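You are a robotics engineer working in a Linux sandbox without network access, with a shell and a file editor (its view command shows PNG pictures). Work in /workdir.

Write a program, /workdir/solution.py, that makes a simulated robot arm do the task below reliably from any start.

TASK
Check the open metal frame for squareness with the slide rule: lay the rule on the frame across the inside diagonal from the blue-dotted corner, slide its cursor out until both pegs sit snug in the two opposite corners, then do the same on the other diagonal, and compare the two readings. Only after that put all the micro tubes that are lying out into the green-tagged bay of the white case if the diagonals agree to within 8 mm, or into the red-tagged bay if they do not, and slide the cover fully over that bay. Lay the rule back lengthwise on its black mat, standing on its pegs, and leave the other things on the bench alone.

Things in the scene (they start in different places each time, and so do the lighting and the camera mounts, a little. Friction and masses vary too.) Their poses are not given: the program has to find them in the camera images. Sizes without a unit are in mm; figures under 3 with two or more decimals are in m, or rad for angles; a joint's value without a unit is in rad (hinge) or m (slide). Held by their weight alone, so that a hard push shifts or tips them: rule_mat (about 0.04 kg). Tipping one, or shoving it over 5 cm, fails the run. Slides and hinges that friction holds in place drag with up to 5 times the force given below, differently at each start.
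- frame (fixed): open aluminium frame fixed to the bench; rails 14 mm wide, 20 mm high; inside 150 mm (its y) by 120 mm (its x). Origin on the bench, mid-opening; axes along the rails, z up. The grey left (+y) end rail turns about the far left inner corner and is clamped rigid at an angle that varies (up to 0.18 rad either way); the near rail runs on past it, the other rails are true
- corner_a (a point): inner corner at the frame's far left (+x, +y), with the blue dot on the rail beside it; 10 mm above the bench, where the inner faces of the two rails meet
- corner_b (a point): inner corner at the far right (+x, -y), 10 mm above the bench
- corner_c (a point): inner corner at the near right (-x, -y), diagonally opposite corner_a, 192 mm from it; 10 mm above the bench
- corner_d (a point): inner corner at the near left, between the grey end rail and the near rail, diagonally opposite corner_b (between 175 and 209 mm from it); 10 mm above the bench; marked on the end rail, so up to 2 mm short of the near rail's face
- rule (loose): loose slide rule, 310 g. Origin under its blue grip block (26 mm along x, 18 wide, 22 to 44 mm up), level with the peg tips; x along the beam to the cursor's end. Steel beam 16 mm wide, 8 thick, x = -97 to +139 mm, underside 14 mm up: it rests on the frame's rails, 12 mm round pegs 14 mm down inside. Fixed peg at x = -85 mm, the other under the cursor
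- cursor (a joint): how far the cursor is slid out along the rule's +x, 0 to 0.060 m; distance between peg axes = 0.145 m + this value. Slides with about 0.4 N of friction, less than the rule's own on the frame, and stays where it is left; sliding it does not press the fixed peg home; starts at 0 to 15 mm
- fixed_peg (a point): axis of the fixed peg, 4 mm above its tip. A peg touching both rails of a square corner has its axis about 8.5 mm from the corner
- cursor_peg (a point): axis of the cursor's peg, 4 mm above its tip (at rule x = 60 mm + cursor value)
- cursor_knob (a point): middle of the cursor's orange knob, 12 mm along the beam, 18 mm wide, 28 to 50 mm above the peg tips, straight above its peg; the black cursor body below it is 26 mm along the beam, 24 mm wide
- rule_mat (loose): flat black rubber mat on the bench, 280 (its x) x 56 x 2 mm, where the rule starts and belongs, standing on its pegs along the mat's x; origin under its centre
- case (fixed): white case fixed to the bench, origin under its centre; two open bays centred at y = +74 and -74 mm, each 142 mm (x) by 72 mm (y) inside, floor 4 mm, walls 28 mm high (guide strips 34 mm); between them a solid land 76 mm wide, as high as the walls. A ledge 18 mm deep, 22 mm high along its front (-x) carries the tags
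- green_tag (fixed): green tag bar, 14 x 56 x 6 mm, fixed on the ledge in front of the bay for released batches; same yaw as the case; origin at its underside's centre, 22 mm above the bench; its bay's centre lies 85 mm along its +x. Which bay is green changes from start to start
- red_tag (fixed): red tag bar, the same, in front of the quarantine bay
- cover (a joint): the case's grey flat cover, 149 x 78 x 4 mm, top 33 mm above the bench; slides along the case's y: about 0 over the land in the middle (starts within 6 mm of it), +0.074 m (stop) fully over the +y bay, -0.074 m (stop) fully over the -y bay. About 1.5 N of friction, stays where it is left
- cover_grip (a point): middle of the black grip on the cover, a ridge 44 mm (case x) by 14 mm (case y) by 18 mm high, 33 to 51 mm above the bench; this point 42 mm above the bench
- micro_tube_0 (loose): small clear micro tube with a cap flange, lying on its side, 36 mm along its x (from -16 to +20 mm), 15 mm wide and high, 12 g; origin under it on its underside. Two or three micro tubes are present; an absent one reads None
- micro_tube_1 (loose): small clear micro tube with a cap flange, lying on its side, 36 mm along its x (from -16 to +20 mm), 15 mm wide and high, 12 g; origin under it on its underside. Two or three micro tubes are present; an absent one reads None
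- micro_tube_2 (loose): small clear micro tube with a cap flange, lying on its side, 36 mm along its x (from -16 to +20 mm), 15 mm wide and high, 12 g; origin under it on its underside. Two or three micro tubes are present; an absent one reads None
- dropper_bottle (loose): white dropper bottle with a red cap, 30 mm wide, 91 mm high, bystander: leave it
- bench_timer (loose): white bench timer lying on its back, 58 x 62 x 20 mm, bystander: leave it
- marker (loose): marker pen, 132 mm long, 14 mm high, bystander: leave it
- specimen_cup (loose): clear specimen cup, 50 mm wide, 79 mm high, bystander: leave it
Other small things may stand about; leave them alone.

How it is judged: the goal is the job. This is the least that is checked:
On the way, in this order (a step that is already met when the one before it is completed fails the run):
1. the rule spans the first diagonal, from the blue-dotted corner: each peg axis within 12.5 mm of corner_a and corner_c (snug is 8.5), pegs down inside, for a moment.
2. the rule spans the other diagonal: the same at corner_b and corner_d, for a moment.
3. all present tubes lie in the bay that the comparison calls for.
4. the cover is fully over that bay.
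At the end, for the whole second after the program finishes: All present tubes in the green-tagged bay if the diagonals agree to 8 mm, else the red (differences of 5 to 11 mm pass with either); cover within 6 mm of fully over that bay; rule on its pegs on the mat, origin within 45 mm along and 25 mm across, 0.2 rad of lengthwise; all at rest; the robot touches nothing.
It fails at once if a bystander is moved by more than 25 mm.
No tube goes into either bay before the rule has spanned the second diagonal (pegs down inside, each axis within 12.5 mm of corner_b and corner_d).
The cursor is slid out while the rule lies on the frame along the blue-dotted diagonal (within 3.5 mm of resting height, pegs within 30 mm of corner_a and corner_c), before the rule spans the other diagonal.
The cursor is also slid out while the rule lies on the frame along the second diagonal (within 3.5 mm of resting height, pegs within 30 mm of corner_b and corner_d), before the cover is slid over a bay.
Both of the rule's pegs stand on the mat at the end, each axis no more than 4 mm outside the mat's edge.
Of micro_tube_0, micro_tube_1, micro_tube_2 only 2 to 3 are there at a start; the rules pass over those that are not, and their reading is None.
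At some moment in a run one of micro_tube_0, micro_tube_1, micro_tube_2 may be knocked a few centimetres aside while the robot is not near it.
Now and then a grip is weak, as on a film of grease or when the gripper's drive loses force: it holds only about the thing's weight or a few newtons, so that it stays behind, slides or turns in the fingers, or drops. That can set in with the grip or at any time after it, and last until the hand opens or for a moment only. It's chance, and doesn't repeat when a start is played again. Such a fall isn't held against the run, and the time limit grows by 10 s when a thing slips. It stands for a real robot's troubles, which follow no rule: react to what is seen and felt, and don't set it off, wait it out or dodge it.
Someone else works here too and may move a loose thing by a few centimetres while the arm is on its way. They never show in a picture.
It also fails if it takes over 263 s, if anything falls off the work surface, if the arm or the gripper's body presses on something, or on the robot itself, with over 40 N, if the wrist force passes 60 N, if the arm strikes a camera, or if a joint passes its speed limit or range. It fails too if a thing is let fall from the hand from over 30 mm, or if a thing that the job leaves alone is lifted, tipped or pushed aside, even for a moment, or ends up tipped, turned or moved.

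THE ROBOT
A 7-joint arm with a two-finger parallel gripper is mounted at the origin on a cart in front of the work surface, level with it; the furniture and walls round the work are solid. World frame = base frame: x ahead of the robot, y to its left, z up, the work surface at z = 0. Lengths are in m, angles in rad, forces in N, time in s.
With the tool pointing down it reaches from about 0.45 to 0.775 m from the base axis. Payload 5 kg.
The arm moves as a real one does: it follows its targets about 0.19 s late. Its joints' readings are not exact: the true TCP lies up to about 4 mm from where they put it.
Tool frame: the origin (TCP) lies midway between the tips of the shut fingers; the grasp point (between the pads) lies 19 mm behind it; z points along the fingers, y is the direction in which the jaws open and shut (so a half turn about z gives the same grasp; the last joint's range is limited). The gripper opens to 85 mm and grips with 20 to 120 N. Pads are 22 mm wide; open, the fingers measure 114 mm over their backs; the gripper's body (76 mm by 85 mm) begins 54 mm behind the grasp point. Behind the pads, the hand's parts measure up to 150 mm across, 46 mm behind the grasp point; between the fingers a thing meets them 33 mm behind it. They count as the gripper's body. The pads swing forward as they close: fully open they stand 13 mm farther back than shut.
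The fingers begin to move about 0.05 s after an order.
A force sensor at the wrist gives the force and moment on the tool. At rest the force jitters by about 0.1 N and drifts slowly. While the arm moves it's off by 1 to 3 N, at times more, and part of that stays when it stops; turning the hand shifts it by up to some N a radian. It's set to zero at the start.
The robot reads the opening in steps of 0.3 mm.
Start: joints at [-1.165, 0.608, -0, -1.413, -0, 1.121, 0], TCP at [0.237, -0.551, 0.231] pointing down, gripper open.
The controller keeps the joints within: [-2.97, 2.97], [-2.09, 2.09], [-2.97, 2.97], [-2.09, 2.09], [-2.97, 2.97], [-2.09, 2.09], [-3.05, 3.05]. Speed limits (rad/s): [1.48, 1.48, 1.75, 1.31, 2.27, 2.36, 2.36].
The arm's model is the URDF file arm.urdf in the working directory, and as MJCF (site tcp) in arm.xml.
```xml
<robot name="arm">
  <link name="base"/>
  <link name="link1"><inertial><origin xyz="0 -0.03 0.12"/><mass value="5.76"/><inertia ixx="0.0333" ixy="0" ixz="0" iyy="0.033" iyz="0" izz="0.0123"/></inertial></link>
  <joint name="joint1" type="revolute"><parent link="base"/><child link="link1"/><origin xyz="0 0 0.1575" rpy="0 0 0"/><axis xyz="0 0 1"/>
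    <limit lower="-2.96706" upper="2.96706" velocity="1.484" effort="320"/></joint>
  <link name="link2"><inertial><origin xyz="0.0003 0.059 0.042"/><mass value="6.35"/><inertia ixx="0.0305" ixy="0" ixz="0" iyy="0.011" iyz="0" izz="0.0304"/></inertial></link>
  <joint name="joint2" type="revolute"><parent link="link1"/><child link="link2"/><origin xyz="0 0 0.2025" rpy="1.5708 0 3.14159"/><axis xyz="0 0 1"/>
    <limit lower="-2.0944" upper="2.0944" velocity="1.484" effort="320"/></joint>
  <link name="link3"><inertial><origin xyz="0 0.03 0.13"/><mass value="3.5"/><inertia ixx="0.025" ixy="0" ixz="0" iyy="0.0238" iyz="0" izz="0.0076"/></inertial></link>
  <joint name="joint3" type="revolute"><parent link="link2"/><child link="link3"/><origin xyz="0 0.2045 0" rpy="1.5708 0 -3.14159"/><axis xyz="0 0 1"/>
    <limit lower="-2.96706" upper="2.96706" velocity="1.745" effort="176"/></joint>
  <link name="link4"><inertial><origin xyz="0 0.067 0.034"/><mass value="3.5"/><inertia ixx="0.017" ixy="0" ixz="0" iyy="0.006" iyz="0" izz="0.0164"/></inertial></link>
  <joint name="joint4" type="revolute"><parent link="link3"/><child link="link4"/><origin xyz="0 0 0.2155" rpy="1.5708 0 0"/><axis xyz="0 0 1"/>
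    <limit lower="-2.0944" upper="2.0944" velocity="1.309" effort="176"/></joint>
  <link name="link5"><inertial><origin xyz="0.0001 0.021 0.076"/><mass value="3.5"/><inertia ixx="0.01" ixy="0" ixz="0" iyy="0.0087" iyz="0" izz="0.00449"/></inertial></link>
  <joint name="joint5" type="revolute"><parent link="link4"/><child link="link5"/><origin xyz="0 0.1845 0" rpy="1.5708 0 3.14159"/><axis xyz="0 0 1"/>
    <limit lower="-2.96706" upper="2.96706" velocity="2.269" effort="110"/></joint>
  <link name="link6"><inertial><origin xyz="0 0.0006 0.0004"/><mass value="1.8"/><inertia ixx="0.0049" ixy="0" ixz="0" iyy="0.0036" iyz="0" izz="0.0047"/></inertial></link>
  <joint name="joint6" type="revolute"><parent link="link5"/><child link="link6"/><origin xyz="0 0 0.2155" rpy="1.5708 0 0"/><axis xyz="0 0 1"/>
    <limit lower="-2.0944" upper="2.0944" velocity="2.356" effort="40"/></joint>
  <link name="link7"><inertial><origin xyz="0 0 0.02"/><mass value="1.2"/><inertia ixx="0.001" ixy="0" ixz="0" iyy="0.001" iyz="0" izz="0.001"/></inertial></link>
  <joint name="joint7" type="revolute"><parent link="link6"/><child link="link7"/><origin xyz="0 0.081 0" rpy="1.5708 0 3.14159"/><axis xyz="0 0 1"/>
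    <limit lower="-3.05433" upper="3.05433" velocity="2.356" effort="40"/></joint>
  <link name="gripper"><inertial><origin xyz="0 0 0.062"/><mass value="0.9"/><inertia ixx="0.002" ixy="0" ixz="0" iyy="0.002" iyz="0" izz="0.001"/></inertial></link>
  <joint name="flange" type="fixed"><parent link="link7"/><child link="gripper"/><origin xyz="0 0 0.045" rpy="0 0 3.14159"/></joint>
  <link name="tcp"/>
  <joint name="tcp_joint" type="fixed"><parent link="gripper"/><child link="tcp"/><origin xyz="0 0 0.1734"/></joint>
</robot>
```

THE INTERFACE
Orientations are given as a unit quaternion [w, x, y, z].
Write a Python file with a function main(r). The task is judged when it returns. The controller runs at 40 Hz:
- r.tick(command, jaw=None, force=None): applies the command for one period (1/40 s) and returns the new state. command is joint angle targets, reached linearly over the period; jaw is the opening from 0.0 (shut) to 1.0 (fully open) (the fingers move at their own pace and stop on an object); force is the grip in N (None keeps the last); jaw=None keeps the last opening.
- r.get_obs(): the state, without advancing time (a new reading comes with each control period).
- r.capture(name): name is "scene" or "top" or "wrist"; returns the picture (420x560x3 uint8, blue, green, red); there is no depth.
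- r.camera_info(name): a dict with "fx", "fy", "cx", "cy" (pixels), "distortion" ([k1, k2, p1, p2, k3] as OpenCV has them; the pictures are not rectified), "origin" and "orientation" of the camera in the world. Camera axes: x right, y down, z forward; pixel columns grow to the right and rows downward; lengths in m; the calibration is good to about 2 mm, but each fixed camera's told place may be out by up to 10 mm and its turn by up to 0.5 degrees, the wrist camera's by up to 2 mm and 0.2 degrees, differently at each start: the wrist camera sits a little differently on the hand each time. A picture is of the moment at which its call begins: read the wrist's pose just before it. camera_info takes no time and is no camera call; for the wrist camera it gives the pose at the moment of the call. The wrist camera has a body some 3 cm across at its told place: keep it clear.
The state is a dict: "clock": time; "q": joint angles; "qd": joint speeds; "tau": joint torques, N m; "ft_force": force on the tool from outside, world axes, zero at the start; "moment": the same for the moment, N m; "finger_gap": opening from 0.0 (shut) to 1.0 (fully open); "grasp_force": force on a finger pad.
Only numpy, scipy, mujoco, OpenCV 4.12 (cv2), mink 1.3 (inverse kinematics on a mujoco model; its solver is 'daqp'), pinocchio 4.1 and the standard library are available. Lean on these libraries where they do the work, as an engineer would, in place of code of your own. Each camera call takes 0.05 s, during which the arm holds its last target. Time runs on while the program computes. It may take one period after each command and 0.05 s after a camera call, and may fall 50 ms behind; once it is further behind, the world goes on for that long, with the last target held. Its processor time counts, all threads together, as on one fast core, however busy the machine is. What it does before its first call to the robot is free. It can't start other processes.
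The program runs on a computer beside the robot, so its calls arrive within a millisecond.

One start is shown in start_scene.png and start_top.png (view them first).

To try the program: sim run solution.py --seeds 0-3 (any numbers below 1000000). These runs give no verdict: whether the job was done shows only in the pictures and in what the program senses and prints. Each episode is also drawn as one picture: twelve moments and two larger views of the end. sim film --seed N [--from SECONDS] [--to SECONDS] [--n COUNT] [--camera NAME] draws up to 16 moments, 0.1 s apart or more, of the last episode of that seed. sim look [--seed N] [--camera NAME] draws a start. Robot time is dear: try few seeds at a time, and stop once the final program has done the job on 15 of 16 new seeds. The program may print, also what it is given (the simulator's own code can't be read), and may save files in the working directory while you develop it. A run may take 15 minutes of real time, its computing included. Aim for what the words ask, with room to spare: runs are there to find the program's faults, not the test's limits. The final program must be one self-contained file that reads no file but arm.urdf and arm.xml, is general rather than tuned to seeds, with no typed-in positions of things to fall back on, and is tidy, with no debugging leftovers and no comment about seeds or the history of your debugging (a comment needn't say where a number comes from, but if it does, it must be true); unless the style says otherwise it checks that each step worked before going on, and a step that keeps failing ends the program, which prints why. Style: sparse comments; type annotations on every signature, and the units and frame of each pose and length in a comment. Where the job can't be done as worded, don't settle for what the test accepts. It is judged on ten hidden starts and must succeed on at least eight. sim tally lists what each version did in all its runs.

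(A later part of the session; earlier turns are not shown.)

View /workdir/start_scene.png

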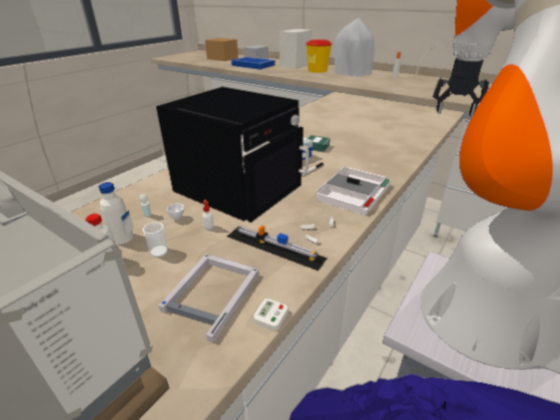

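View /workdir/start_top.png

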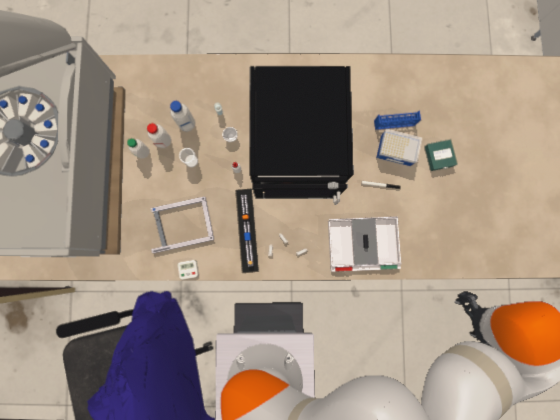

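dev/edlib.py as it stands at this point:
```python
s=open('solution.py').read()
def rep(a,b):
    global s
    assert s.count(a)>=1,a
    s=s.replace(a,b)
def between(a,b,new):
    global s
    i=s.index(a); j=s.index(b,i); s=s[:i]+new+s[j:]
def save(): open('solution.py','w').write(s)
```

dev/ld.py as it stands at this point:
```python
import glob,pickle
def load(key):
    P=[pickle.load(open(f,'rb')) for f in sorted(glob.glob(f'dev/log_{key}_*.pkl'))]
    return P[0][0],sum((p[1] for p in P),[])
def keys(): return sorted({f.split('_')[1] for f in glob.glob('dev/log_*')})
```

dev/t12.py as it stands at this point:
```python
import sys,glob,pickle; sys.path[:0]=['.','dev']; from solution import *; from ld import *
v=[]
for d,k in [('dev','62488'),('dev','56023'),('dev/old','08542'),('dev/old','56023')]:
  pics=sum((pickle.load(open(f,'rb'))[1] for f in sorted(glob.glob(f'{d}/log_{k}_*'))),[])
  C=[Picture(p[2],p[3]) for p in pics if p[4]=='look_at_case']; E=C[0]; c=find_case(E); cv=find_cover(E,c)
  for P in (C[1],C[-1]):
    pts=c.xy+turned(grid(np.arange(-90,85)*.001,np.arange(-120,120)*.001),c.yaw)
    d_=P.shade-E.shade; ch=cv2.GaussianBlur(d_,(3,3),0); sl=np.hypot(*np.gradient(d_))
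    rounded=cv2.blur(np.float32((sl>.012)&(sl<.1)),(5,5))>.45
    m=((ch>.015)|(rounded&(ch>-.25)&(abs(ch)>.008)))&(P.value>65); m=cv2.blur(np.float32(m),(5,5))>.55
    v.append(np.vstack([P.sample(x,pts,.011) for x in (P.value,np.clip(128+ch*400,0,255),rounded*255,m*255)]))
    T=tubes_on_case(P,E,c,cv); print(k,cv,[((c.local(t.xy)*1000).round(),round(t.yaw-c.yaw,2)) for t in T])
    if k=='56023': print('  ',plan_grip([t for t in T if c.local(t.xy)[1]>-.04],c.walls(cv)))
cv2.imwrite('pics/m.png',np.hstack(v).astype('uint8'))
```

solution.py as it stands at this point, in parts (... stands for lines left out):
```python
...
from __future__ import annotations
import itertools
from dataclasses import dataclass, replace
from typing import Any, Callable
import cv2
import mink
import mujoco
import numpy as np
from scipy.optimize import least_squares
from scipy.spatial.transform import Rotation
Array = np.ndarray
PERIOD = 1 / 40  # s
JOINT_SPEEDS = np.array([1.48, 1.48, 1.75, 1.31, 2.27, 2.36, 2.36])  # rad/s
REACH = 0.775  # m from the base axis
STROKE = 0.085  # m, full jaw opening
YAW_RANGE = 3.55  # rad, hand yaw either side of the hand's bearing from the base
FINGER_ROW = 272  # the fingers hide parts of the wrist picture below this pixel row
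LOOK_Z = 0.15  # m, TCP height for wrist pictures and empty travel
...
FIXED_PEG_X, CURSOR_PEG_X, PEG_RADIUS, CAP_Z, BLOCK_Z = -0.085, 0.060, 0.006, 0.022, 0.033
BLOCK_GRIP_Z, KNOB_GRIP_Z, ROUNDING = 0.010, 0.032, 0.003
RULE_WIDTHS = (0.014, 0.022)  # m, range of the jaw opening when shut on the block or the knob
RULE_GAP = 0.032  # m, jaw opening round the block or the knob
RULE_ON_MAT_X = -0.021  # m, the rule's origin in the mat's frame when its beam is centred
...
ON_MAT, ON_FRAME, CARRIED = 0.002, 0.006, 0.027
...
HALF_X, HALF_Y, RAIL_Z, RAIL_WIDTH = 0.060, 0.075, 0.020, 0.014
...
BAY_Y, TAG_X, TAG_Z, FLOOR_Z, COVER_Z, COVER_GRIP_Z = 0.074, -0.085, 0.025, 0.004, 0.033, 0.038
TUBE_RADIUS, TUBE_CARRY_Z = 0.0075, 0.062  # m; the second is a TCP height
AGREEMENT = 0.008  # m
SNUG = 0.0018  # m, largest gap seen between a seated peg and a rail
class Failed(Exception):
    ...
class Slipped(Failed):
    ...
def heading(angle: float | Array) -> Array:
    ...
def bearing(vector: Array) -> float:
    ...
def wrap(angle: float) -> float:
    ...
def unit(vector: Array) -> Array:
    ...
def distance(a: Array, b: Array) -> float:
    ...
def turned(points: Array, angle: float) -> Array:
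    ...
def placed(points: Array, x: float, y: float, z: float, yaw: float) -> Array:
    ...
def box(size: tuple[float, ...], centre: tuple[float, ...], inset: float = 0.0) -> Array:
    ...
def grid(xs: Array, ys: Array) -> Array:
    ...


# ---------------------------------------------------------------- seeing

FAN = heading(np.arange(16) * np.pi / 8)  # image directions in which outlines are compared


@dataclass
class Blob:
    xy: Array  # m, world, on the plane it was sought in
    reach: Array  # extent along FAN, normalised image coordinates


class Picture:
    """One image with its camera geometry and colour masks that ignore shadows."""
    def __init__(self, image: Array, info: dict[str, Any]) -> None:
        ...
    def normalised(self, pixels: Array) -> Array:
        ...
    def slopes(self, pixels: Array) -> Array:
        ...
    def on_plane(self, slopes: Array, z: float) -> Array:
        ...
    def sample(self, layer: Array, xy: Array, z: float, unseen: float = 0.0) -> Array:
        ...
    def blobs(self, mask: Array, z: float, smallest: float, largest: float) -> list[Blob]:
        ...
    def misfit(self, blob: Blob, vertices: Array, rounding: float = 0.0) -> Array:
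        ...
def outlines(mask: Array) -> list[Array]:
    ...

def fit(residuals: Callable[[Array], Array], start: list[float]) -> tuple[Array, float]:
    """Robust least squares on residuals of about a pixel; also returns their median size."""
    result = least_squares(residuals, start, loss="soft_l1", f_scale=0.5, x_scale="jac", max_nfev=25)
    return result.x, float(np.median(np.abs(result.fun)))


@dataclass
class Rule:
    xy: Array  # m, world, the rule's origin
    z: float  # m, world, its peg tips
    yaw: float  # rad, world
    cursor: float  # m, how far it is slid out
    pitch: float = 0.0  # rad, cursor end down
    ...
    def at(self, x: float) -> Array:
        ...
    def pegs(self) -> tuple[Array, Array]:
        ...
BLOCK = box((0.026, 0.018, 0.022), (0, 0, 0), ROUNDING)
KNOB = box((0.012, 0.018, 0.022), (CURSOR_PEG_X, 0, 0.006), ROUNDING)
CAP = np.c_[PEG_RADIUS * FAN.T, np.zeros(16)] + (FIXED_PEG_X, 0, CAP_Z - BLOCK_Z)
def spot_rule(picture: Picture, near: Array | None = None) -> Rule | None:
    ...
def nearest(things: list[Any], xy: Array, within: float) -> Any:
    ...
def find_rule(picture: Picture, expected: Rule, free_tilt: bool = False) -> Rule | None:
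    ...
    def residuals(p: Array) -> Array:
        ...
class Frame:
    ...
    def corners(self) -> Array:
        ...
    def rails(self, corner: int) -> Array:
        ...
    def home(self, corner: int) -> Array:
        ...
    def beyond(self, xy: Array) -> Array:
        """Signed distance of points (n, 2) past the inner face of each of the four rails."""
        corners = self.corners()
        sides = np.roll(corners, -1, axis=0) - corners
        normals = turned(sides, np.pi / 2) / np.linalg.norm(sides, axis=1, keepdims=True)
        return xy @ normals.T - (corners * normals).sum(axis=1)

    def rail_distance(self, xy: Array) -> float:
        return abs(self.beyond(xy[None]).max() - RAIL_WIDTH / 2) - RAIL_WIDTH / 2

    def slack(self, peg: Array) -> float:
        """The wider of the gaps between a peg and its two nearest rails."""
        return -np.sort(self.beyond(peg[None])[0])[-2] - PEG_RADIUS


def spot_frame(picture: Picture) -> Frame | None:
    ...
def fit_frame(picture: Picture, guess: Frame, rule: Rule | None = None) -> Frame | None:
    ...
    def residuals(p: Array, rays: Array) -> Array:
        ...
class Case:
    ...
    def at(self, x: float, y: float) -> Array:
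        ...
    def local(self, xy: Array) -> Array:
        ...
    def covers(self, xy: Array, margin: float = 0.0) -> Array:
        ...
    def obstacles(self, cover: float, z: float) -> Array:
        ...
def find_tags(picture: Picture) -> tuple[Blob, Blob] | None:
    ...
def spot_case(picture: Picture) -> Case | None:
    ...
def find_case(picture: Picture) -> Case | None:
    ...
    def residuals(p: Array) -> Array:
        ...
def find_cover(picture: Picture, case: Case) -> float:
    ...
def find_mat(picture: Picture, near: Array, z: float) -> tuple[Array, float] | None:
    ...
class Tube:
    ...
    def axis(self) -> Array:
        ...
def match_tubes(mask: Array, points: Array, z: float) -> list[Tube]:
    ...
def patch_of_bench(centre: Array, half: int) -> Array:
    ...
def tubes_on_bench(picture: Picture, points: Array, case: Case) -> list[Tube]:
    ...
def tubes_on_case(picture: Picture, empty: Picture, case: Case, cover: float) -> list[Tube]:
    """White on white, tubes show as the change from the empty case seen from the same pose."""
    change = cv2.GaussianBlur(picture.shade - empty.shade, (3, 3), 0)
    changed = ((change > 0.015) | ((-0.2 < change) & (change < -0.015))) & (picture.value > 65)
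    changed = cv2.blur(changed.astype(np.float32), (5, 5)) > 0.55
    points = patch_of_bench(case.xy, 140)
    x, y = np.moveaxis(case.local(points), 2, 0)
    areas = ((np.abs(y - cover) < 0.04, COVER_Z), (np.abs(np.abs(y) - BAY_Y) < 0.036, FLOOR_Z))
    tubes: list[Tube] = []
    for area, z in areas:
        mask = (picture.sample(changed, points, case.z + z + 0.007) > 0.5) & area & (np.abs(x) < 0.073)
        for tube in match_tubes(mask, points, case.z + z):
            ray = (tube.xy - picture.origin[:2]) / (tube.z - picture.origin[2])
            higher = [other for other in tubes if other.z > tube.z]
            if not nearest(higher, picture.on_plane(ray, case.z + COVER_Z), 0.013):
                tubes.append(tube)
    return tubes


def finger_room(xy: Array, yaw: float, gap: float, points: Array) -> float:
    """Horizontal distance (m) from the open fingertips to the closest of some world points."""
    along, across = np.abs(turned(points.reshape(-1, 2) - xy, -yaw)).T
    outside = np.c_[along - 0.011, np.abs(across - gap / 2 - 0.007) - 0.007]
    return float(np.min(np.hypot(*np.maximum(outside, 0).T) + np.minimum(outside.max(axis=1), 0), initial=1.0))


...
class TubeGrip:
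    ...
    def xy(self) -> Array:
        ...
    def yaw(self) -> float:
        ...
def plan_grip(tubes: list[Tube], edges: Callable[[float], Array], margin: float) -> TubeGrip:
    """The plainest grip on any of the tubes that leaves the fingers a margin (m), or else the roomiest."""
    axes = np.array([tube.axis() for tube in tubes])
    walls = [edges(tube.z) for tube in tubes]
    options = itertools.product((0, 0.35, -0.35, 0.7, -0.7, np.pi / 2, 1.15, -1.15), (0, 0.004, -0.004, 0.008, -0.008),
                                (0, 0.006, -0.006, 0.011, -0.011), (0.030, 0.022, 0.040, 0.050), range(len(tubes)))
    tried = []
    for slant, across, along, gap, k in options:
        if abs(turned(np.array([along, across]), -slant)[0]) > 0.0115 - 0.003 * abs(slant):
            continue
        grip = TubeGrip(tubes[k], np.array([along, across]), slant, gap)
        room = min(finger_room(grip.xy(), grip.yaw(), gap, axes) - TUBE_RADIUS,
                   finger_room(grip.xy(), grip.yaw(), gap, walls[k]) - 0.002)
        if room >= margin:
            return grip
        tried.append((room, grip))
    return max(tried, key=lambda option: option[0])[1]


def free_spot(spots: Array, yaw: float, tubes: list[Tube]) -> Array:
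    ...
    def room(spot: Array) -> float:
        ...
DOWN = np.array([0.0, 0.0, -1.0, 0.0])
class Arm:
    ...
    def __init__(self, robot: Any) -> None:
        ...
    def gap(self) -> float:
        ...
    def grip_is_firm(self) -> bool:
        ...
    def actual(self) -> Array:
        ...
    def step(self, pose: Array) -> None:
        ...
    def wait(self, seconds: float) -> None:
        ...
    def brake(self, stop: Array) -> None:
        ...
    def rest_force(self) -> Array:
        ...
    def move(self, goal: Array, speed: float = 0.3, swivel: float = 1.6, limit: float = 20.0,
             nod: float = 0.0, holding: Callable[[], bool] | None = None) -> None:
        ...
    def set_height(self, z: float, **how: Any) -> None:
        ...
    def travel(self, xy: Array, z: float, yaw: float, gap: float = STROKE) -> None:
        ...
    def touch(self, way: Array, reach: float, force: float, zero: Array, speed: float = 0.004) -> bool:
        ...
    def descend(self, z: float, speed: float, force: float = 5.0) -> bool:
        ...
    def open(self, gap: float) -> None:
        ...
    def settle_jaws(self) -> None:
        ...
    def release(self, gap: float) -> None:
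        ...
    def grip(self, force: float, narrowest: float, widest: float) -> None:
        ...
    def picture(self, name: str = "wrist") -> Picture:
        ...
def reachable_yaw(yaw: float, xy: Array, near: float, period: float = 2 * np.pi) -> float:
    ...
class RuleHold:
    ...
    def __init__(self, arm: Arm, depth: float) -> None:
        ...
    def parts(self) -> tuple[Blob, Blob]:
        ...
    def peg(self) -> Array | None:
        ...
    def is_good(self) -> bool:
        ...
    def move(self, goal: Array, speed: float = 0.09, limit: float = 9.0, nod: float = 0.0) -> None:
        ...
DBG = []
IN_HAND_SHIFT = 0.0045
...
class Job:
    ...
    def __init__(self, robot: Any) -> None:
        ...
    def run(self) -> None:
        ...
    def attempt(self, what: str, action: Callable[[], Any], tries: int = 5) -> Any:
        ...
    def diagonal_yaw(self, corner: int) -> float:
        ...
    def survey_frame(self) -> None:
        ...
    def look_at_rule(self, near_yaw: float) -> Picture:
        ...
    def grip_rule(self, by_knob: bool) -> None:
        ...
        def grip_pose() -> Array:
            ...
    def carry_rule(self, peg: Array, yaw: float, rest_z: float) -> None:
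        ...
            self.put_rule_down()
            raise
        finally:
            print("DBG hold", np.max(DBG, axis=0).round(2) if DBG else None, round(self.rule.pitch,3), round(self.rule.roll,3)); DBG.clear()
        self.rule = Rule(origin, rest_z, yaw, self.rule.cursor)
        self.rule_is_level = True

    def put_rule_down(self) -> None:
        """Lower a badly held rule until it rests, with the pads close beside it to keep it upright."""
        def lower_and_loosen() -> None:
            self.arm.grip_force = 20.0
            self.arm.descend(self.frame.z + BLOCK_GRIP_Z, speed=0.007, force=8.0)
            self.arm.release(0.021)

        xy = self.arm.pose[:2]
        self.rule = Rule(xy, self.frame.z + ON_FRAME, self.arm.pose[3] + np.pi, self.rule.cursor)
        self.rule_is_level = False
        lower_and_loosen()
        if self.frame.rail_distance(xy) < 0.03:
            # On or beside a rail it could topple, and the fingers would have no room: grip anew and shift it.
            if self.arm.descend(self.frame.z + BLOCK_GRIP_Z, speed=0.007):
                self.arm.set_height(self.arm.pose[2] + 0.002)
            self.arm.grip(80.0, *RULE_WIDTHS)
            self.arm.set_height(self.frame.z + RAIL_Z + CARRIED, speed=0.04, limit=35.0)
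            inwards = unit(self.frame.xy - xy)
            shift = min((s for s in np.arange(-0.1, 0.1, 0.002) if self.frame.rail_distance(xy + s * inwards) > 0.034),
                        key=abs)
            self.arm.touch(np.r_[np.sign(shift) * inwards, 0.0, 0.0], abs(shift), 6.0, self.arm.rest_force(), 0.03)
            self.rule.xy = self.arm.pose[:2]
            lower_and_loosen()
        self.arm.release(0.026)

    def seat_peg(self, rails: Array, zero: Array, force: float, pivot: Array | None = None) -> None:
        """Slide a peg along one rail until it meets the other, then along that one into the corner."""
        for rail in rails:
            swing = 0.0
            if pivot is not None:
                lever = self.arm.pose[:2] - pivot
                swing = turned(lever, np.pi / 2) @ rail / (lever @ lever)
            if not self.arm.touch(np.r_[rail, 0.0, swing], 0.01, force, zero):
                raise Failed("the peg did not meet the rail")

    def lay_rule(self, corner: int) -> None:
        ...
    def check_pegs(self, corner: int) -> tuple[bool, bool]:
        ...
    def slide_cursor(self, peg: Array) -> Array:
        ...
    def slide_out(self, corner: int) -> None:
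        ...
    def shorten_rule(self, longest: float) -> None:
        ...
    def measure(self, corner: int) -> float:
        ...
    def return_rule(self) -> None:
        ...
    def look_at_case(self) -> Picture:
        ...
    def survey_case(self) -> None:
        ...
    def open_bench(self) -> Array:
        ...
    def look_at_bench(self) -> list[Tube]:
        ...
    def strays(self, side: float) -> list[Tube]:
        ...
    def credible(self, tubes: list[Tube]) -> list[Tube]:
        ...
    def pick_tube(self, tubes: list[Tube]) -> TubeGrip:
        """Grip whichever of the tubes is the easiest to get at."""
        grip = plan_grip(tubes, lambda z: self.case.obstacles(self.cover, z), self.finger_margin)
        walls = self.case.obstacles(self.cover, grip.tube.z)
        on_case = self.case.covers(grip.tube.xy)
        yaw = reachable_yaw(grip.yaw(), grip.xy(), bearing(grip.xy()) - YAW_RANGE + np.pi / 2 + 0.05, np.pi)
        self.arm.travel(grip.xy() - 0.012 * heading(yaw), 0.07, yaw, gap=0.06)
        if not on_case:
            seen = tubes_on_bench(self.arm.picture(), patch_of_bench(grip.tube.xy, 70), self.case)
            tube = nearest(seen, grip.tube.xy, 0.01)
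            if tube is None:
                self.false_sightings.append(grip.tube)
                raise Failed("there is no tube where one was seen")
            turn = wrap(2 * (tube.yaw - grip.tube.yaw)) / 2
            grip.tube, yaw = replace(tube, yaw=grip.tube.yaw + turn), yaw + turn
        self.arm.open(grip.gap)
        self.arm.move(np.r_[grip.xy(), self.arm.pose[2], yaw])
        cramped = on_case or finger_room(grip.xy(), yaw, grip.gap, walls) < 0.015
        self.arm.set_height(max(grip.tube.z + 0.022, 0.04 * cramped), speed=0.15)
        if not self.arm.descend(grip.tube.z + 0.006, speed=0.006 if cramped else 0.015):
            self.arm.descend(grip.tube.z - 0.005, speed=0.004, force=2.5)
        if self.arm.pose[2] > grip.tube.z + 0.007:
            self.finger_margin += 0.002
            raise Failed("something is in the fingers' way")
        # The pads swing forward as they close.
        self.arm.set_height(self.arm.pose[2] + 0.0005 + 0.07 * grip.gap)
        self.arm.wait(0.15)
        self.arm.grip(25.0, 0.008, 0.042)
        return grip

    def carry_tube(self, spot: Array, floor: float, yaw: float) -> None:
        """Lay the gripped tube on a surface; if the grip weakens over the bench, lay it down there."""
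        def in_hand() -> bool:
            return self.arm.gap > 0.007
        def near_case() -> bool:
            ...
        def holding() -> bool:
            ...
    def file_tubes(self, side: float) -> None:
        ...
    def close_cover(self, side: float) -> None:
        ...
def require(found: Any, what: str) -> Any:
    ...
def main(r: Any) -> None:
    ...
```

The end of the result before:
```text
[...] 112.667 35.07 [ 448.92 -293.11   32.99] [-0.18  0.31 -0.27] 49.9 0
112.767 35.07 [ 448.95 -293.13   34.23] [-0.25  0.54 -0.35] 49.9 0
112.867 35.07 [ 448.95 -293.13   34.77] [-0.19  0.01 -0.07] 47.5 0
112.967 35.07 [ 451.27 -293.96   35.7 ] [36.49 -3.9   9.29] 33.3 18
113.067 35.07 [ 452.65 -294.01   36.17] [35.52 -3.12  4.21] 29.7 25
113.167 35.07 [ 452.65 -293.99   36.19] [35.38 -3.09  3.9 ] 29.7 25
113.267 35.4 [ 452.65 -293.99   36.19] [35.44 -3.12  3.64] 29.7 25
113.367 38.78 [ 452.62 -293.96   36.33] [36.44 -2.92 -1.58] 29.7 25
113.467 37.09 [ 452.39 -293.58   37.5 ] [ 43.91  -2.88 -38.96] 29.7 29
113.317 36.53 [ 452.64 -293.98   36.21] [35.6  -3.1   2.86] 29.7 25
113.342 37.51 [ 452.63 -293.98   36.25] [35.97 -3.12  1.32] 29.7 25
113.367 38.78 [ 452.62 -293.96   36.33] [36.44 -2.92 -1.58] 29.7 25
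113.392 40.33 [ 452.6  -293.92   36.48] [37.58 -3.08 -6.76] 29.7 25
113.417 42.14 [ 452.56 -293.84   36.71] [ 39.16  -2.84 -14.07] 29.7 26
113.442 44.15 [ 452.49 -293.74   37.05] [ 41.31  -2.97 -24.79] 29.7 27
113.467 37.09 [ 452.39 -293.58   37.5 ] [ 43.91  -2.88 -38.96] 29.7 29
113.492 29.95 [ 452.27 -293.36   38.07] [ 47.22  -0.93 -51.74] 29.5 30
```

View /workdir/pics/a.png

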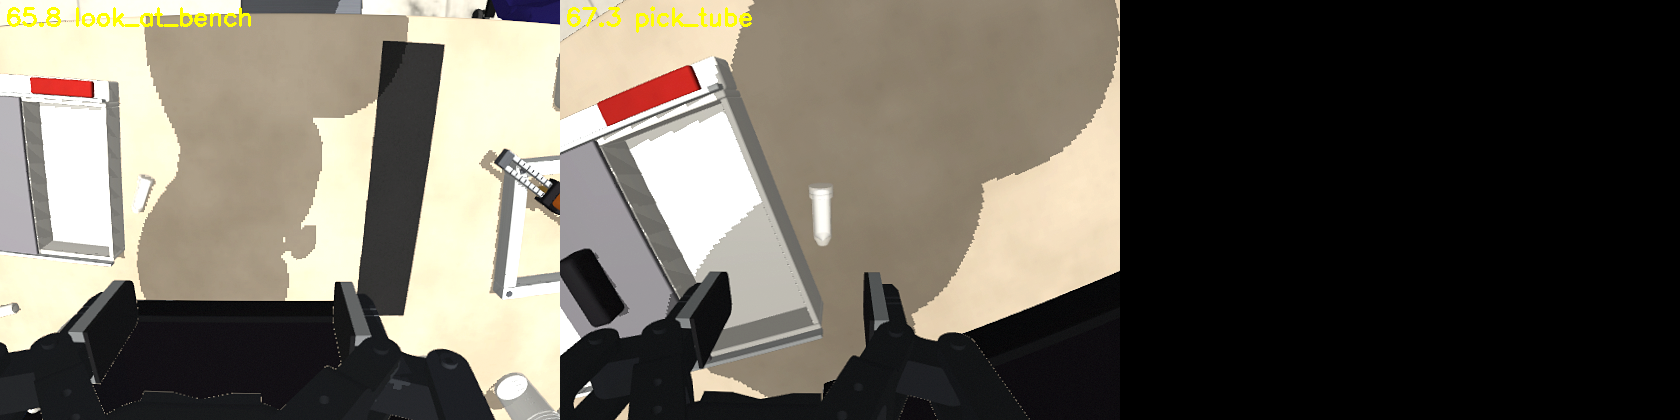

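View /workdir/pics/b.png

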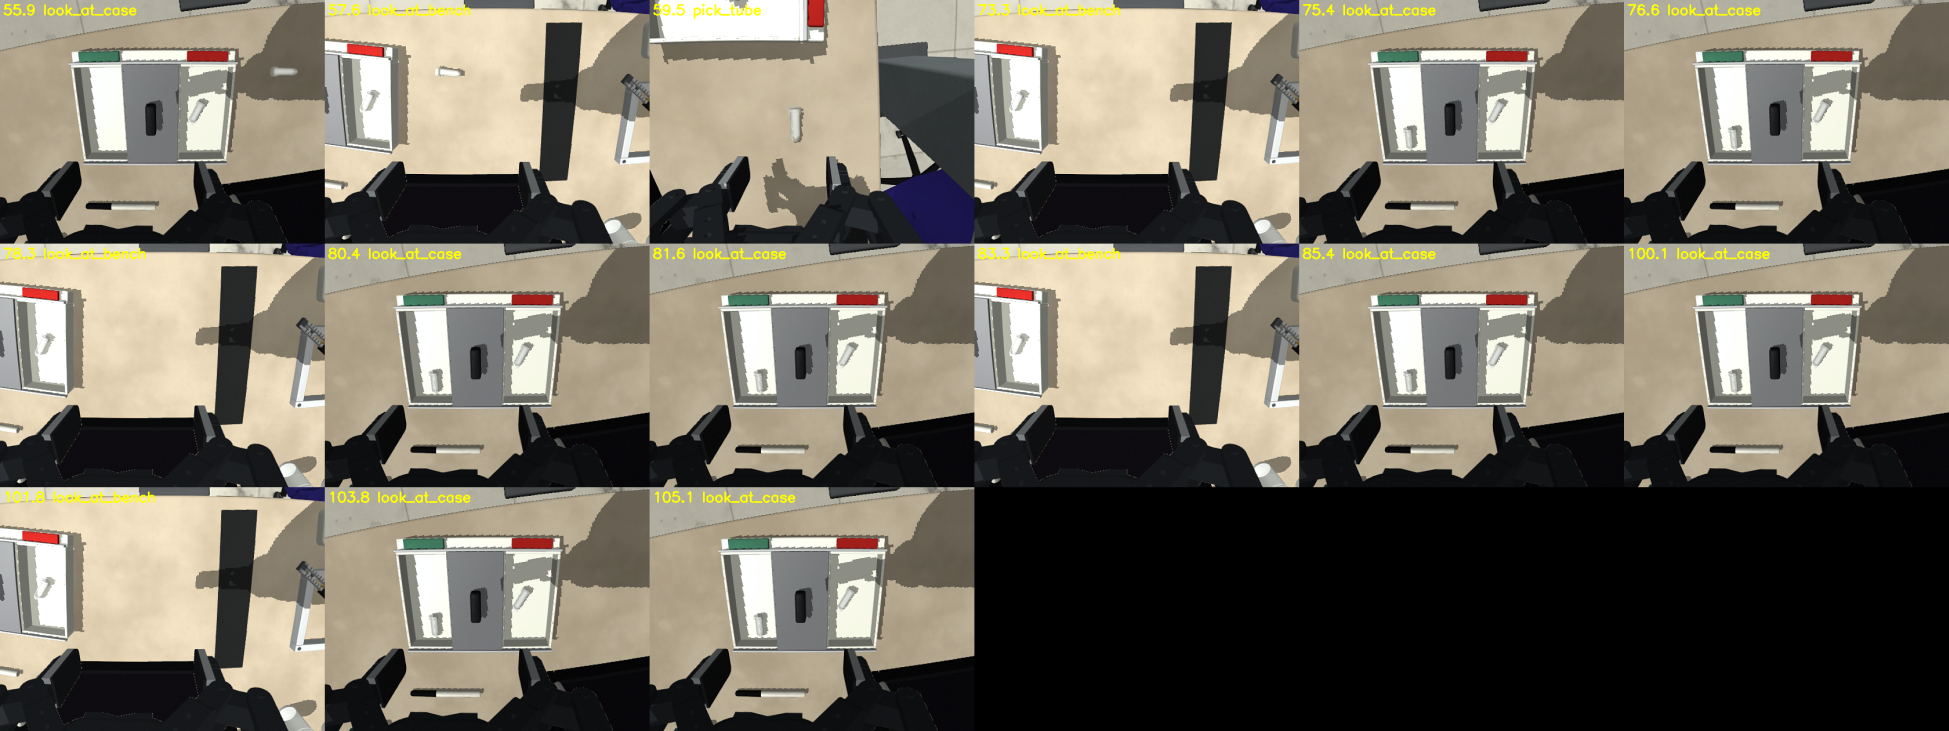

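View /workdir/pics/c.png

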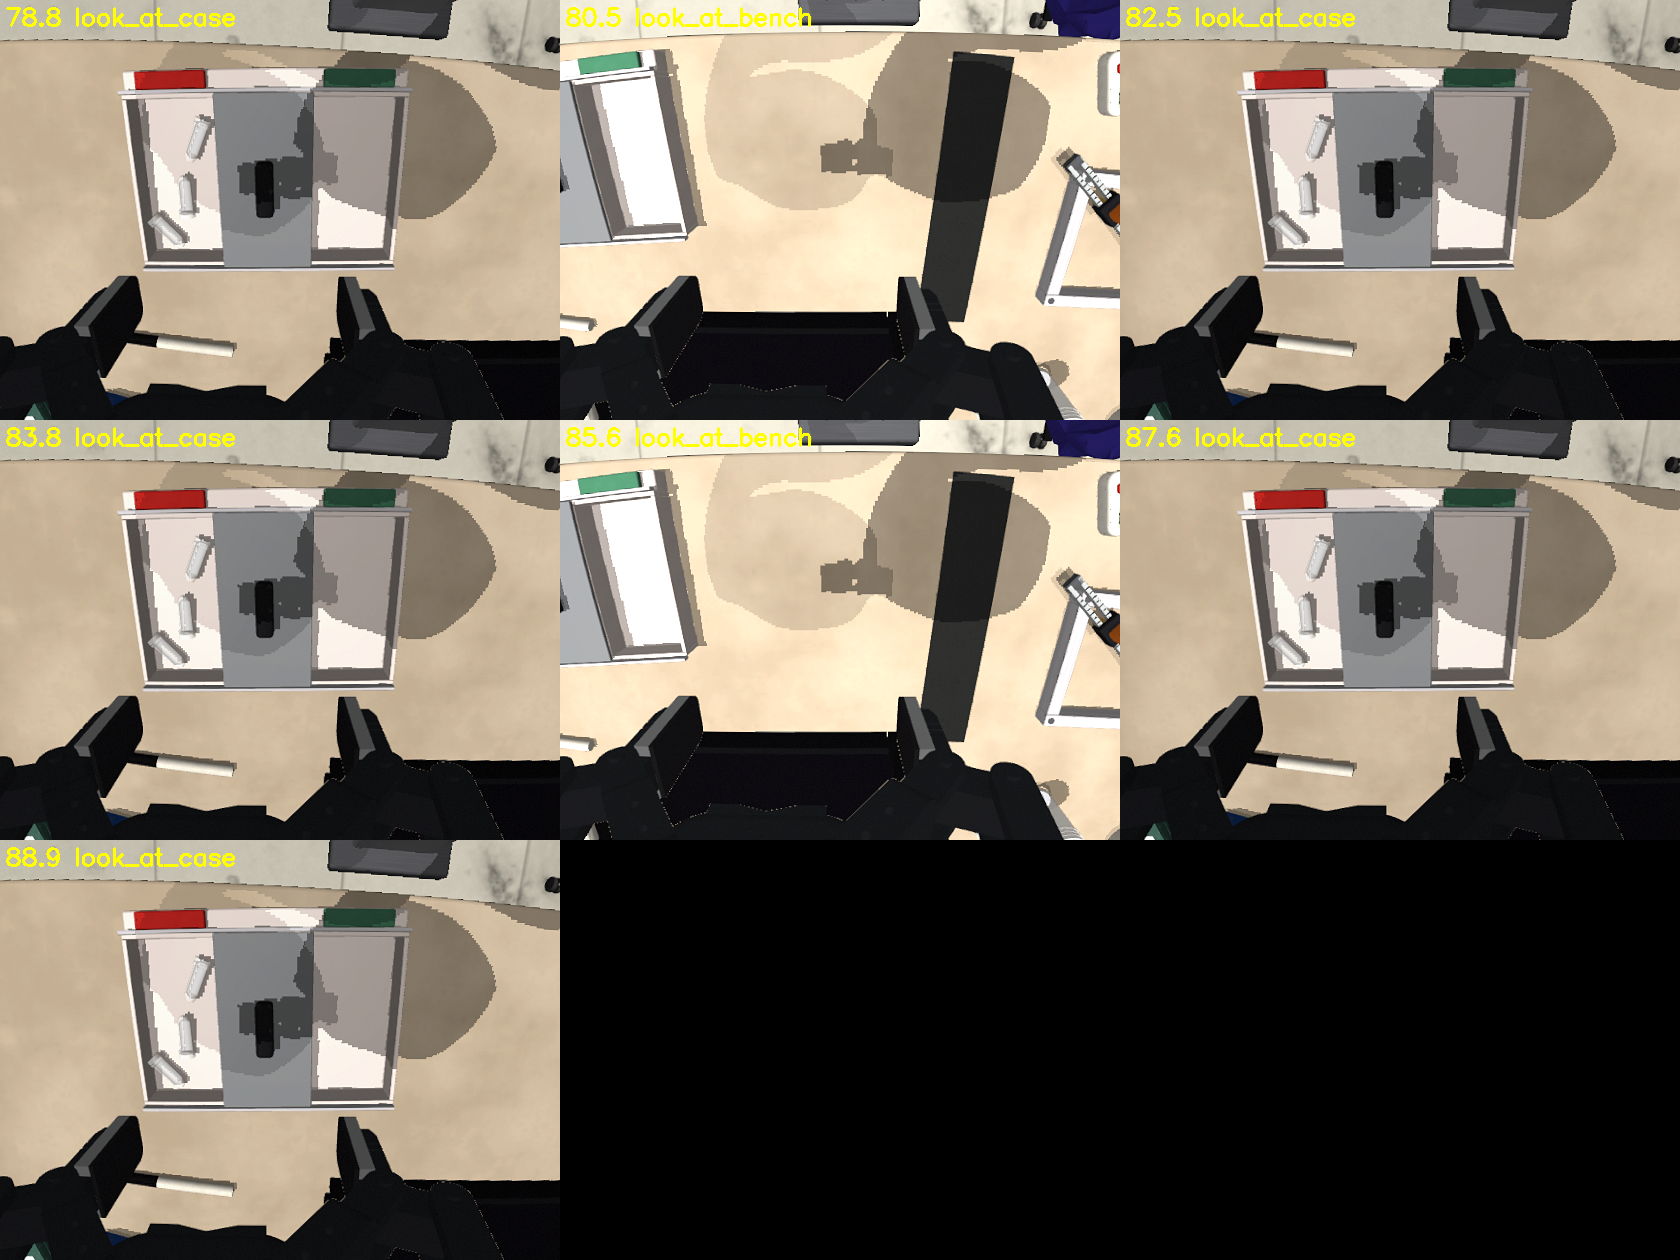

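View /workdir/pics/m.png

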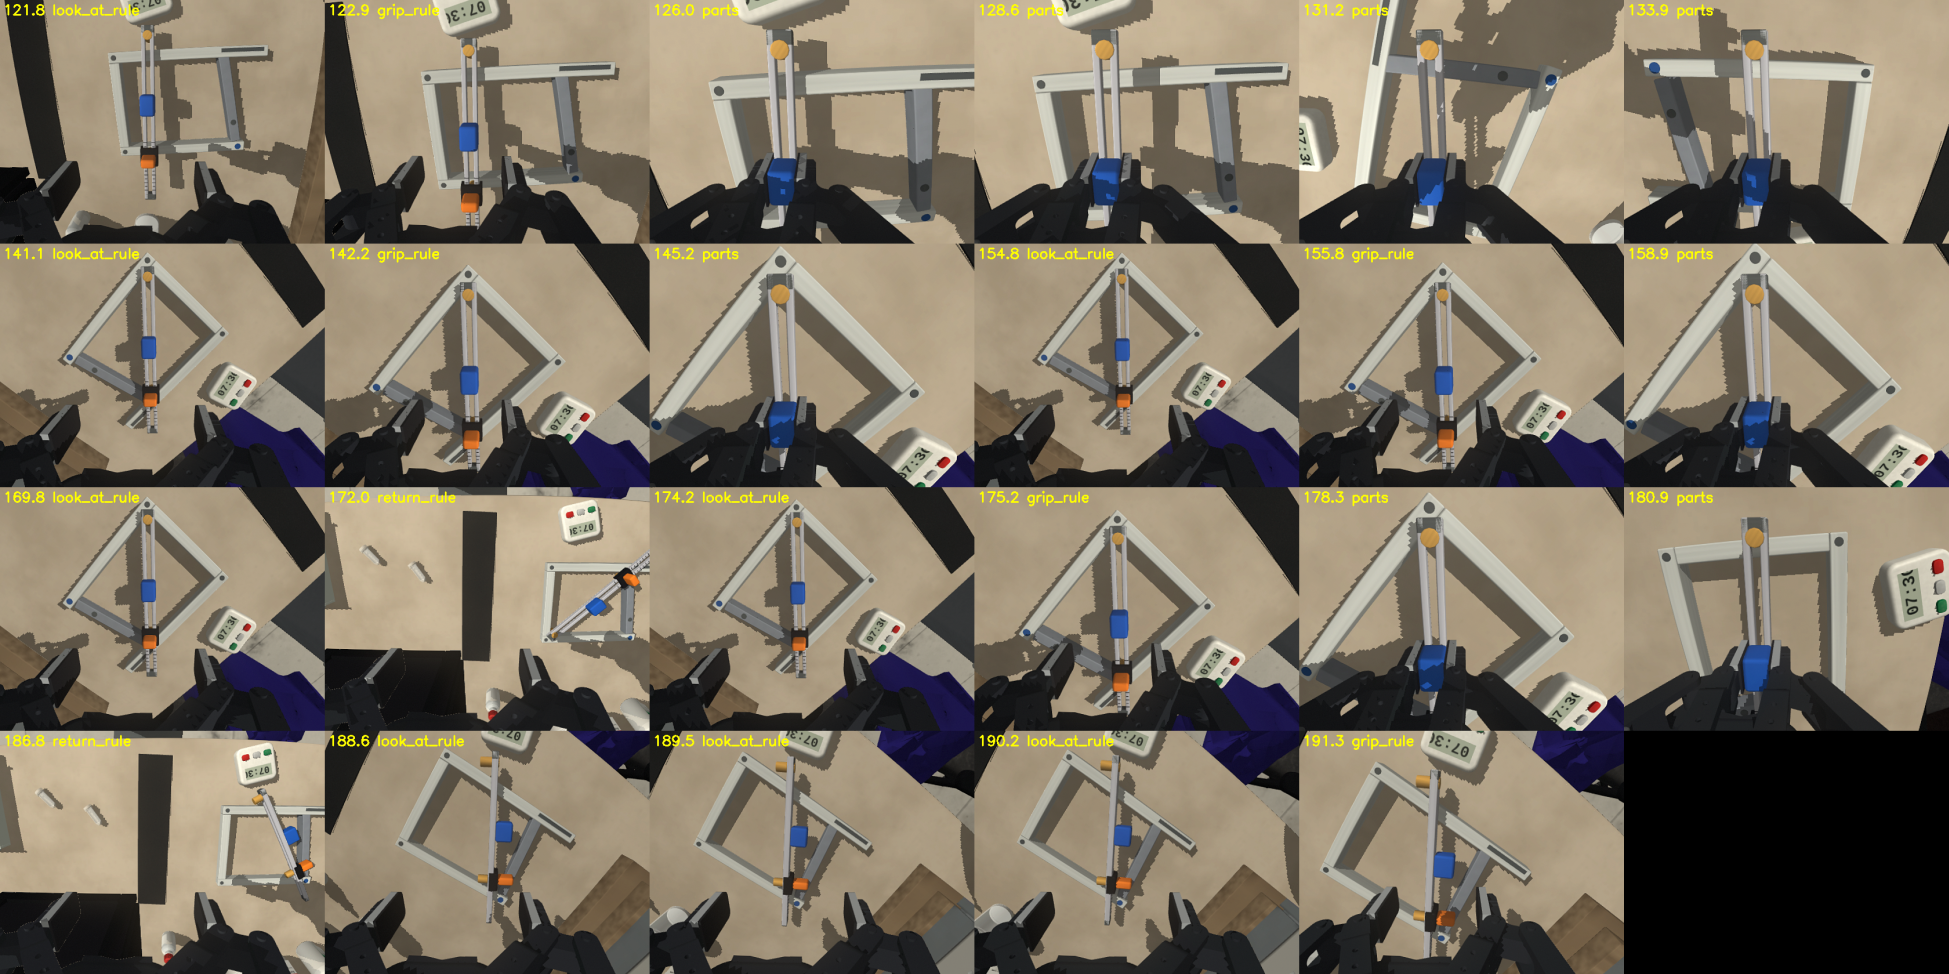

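```bash
cd /workdir; cat > dev/ed11.py <<'E'
from edlib import *
between("def finger_room","@dataclass\nclass TubeGrip",'''def finger_room(xy: Array, yaw: float, gap: float, points: Array, between: bool = False) -> float:
    """Horizontal distance (m) from the open fingers to world points, which may or may not lie between them."""
    along, across = np.abs(turned(points.reshape(-1, 2) - xy, -yaw)).T
    past_middle = across - gap / 2 - 0.007
    outside = np.c_[along - 0.011, (np.abs(past_middle) if between else past_middle) - 0.007]
    return float(np.min(np.hypot(*np.maximum(outside, 0).T) + np.minimum(outside.max(axis=1), 0), initial=1.0))


''')
rep("""        room = min(finger_room(grip.xy(), grip.yaw(), gap, axes) - TUBE_RADIUS,
                   finger_room(grip.xy(), grip.yaw(), gap, walls[k]) - 0.002)
""","""        hand = grip.xy(), grip.yaw(), gap
        room = min(finger_room(*hand, axes[k], between=True) - TUBE_RADIUS,
                   finger_room(*hand, np.delete(axes, k, axis=0)) - TUBE_RADIUS,
                   finger_room(*hand, walls[k]) - 0.002)
""")
rep("""        self.arm.wait(0.15)
        self.arm.grip(25.0, 0.008, 0.042)
""","""        self.arm.wait(0.15)
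        zero = self.arm.state["ft_force"]
        self.arm.grip(20.0, 0.008, 0.042)
        if distance(self.arm.state["ft_force"][:2], zero[:2]) > 8.0:
            self.finger_margin += 0.002
            self.arm.release(grip.gap)
            raise Failed("the jaws caught on something fixed")
""")
rep("""    changed = ((change > 0.015) | ((-0.2 < change) & (change < -0.015))) & (picture.value > 65)
    changed = cv2.blur(changed.astype(np.float32), (5, 5)) > 0.55
""","""    changed = (np.abs(change) > 0.015) & (change > -0.42) & (picture.value > 65)
    changed = cv2.blur(changed.astype(np.float32), (5, 5)) > 0.5
    changed = cv2.morphologyEx(changed.astype(np.uint8), cv2.MORPH_CLOSE, np.ones((5, 5), np.uint8))
""")
rep('''    def rail_distance(self, xy: Array) -> float:
        return abs(self.beyond(xy[None]).max() - RAIL_WIDTH / 2) - RAIL_WIDTH / 2
''','''    def rail_distance(self, xy: Array) -> Array:
        return np.abs(self.beyond(xy).max(axis=-1) - RAIL_WIDTH / 2) - RAIL_WIDTH / 2
''')
rep("points (n, 2) past","points (..., 2) past")
rep("self.beyond(peg[None])[0])","self.beyond(peg))")
between("    def put_rule_down","    def seat_peg",'''    def put_rule_down(self) -> None:
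        """Lower a badly held rule until it rests, with the pads close beside it to keep it upright."""
        def lower_and_loosen() -> None:
            self.arm.grip_force = 20.0
            self.arm.descend(self.frame.z + BLOCK_GRIP_Z, speed=0.008, force=8.0)
            self.arm.release(0.021)

        self.rule = Rule(self.arm.pose[:2], self.frame.z + ON_FRAME, self.arm.pose[3] + np.pi, self.rule.cursor)
        self.rule_is_level = False
        shifts = patch_of_bench(np.zeros(2), 80).reshape(-1, 2)
        # A peg on a rail's edge would topple the rule, and a rail beside the block would bar the fingers.
        room = np.min([self.frame.rail_distance(self.rule.xy + shifts) - 0.026]
                      + [self.frame.rail_distance(peg + shifts) - PEG_RADIUS for peg in self.rule.pegs()], axis=0)
        lower_and_loosen()
        if room[len(room) // 2] < 0:
            if self.arm.descend(self.frame.z + BLOCK_GRIP_Z, speed=0.007):
                self.arm.set_height(self.arm.pose[2] + 0.002)
            self.arm.grip(80.0, *RULE_WIDTHS)
            self.arm.set_height(self.frame.z + RAIL_Z + CARRIED, speed=0.04, limit=35.0)
            shift = shifts[np.argmin(np.linalg.norm(shifts, axis=1) + (room < 0.005))]
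            self.arm.touch(np.r_[unit(shift), 0.0, 0.0], np.linalg.norm(shift), 6.0, self.arm.rest_force(), 0.03)
            self.rule.xy = self.arm.pose[:2]
            self.arm.descend(self.arm.pose[2] - 0.018, speed=0.018)
            lower_and_loosen()
        self.arm.release(0.026)

''')
save()
E
python dev/ed11.py; cat > dev/t12.py <<'E'
import sys,glob,pickle; sys.path[:0]=['.','dev']; from solution import *; from ld import *
v=[]
for d,k in sorted({(f.rsplit('/',1)[0],f.split('_')[1]) for f in glob.glob('dev/log_*_0.pkl')+glob.glob('dev/old/log_*_0.pkl')}):
  pics=sum((pickle.load(open(f,'rb'))[1] for f in sorted(glob.glob(f'{d}/log_{k}_*'))),[])
  C=[Picture(p[2],p[3]) for p in pics if p[4]=='look_at_case']
  if len(C)<2: continue
  E=C[0]; c=find_case(E); cv=find_cover(E,c)
  for P in (C[1],C[min(3,len(C)-1)]):
    pts=c.xy+turned(grid(np.arange(-90,85)*.001,np.arange(-120,120)*.001),c.yaw)
    im=cv2.cvtColor(cv2.resize(P.sample(P.value,pts,.011).astype('uint8'),None,fx=2,fy=2),8)
    T=tubes_on_case(P,E,c,cv)
    px=lambda xy:tuple(((c.local(xy)*1000+[90,120])*2)[::-1].astype(int).tolist())
    for t in T: a=t.axis(); cv2.line(im,px(a[0]),px(a[-1]),(0,0,255) if t.z<.02 else (255,0,0),2)
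    for t in T:
        import time; t0=time.time(); g=plan_grip([t],lambda z:c.obstacles(cv,z),.002); 
        if time.time()-t0>.1: print('slow',time.time()-t0)
        for s in (-1,1):
            q=[g.xy()+turned(np.array([x,s*y]),g.yaw()) for x,y in [(-.011,g.gap/2),(.011,g.gap/2),(.011,g.gap/2+.014),(-.011,g.gap/2+.014)]]
            cv2.polylines(im,[np.array([px(p) for p in q])],True,(0,200,0))
    v.append(im)
while len(v)%4: v.append(v[0]*0)
cv2.imwrite('pics/m.png',np.vstack([np.hstack(v[i:i+4]) for i in range(0,len(v),4)]))
E
python dev/t12.py
```

View /workdir/pics/m.png

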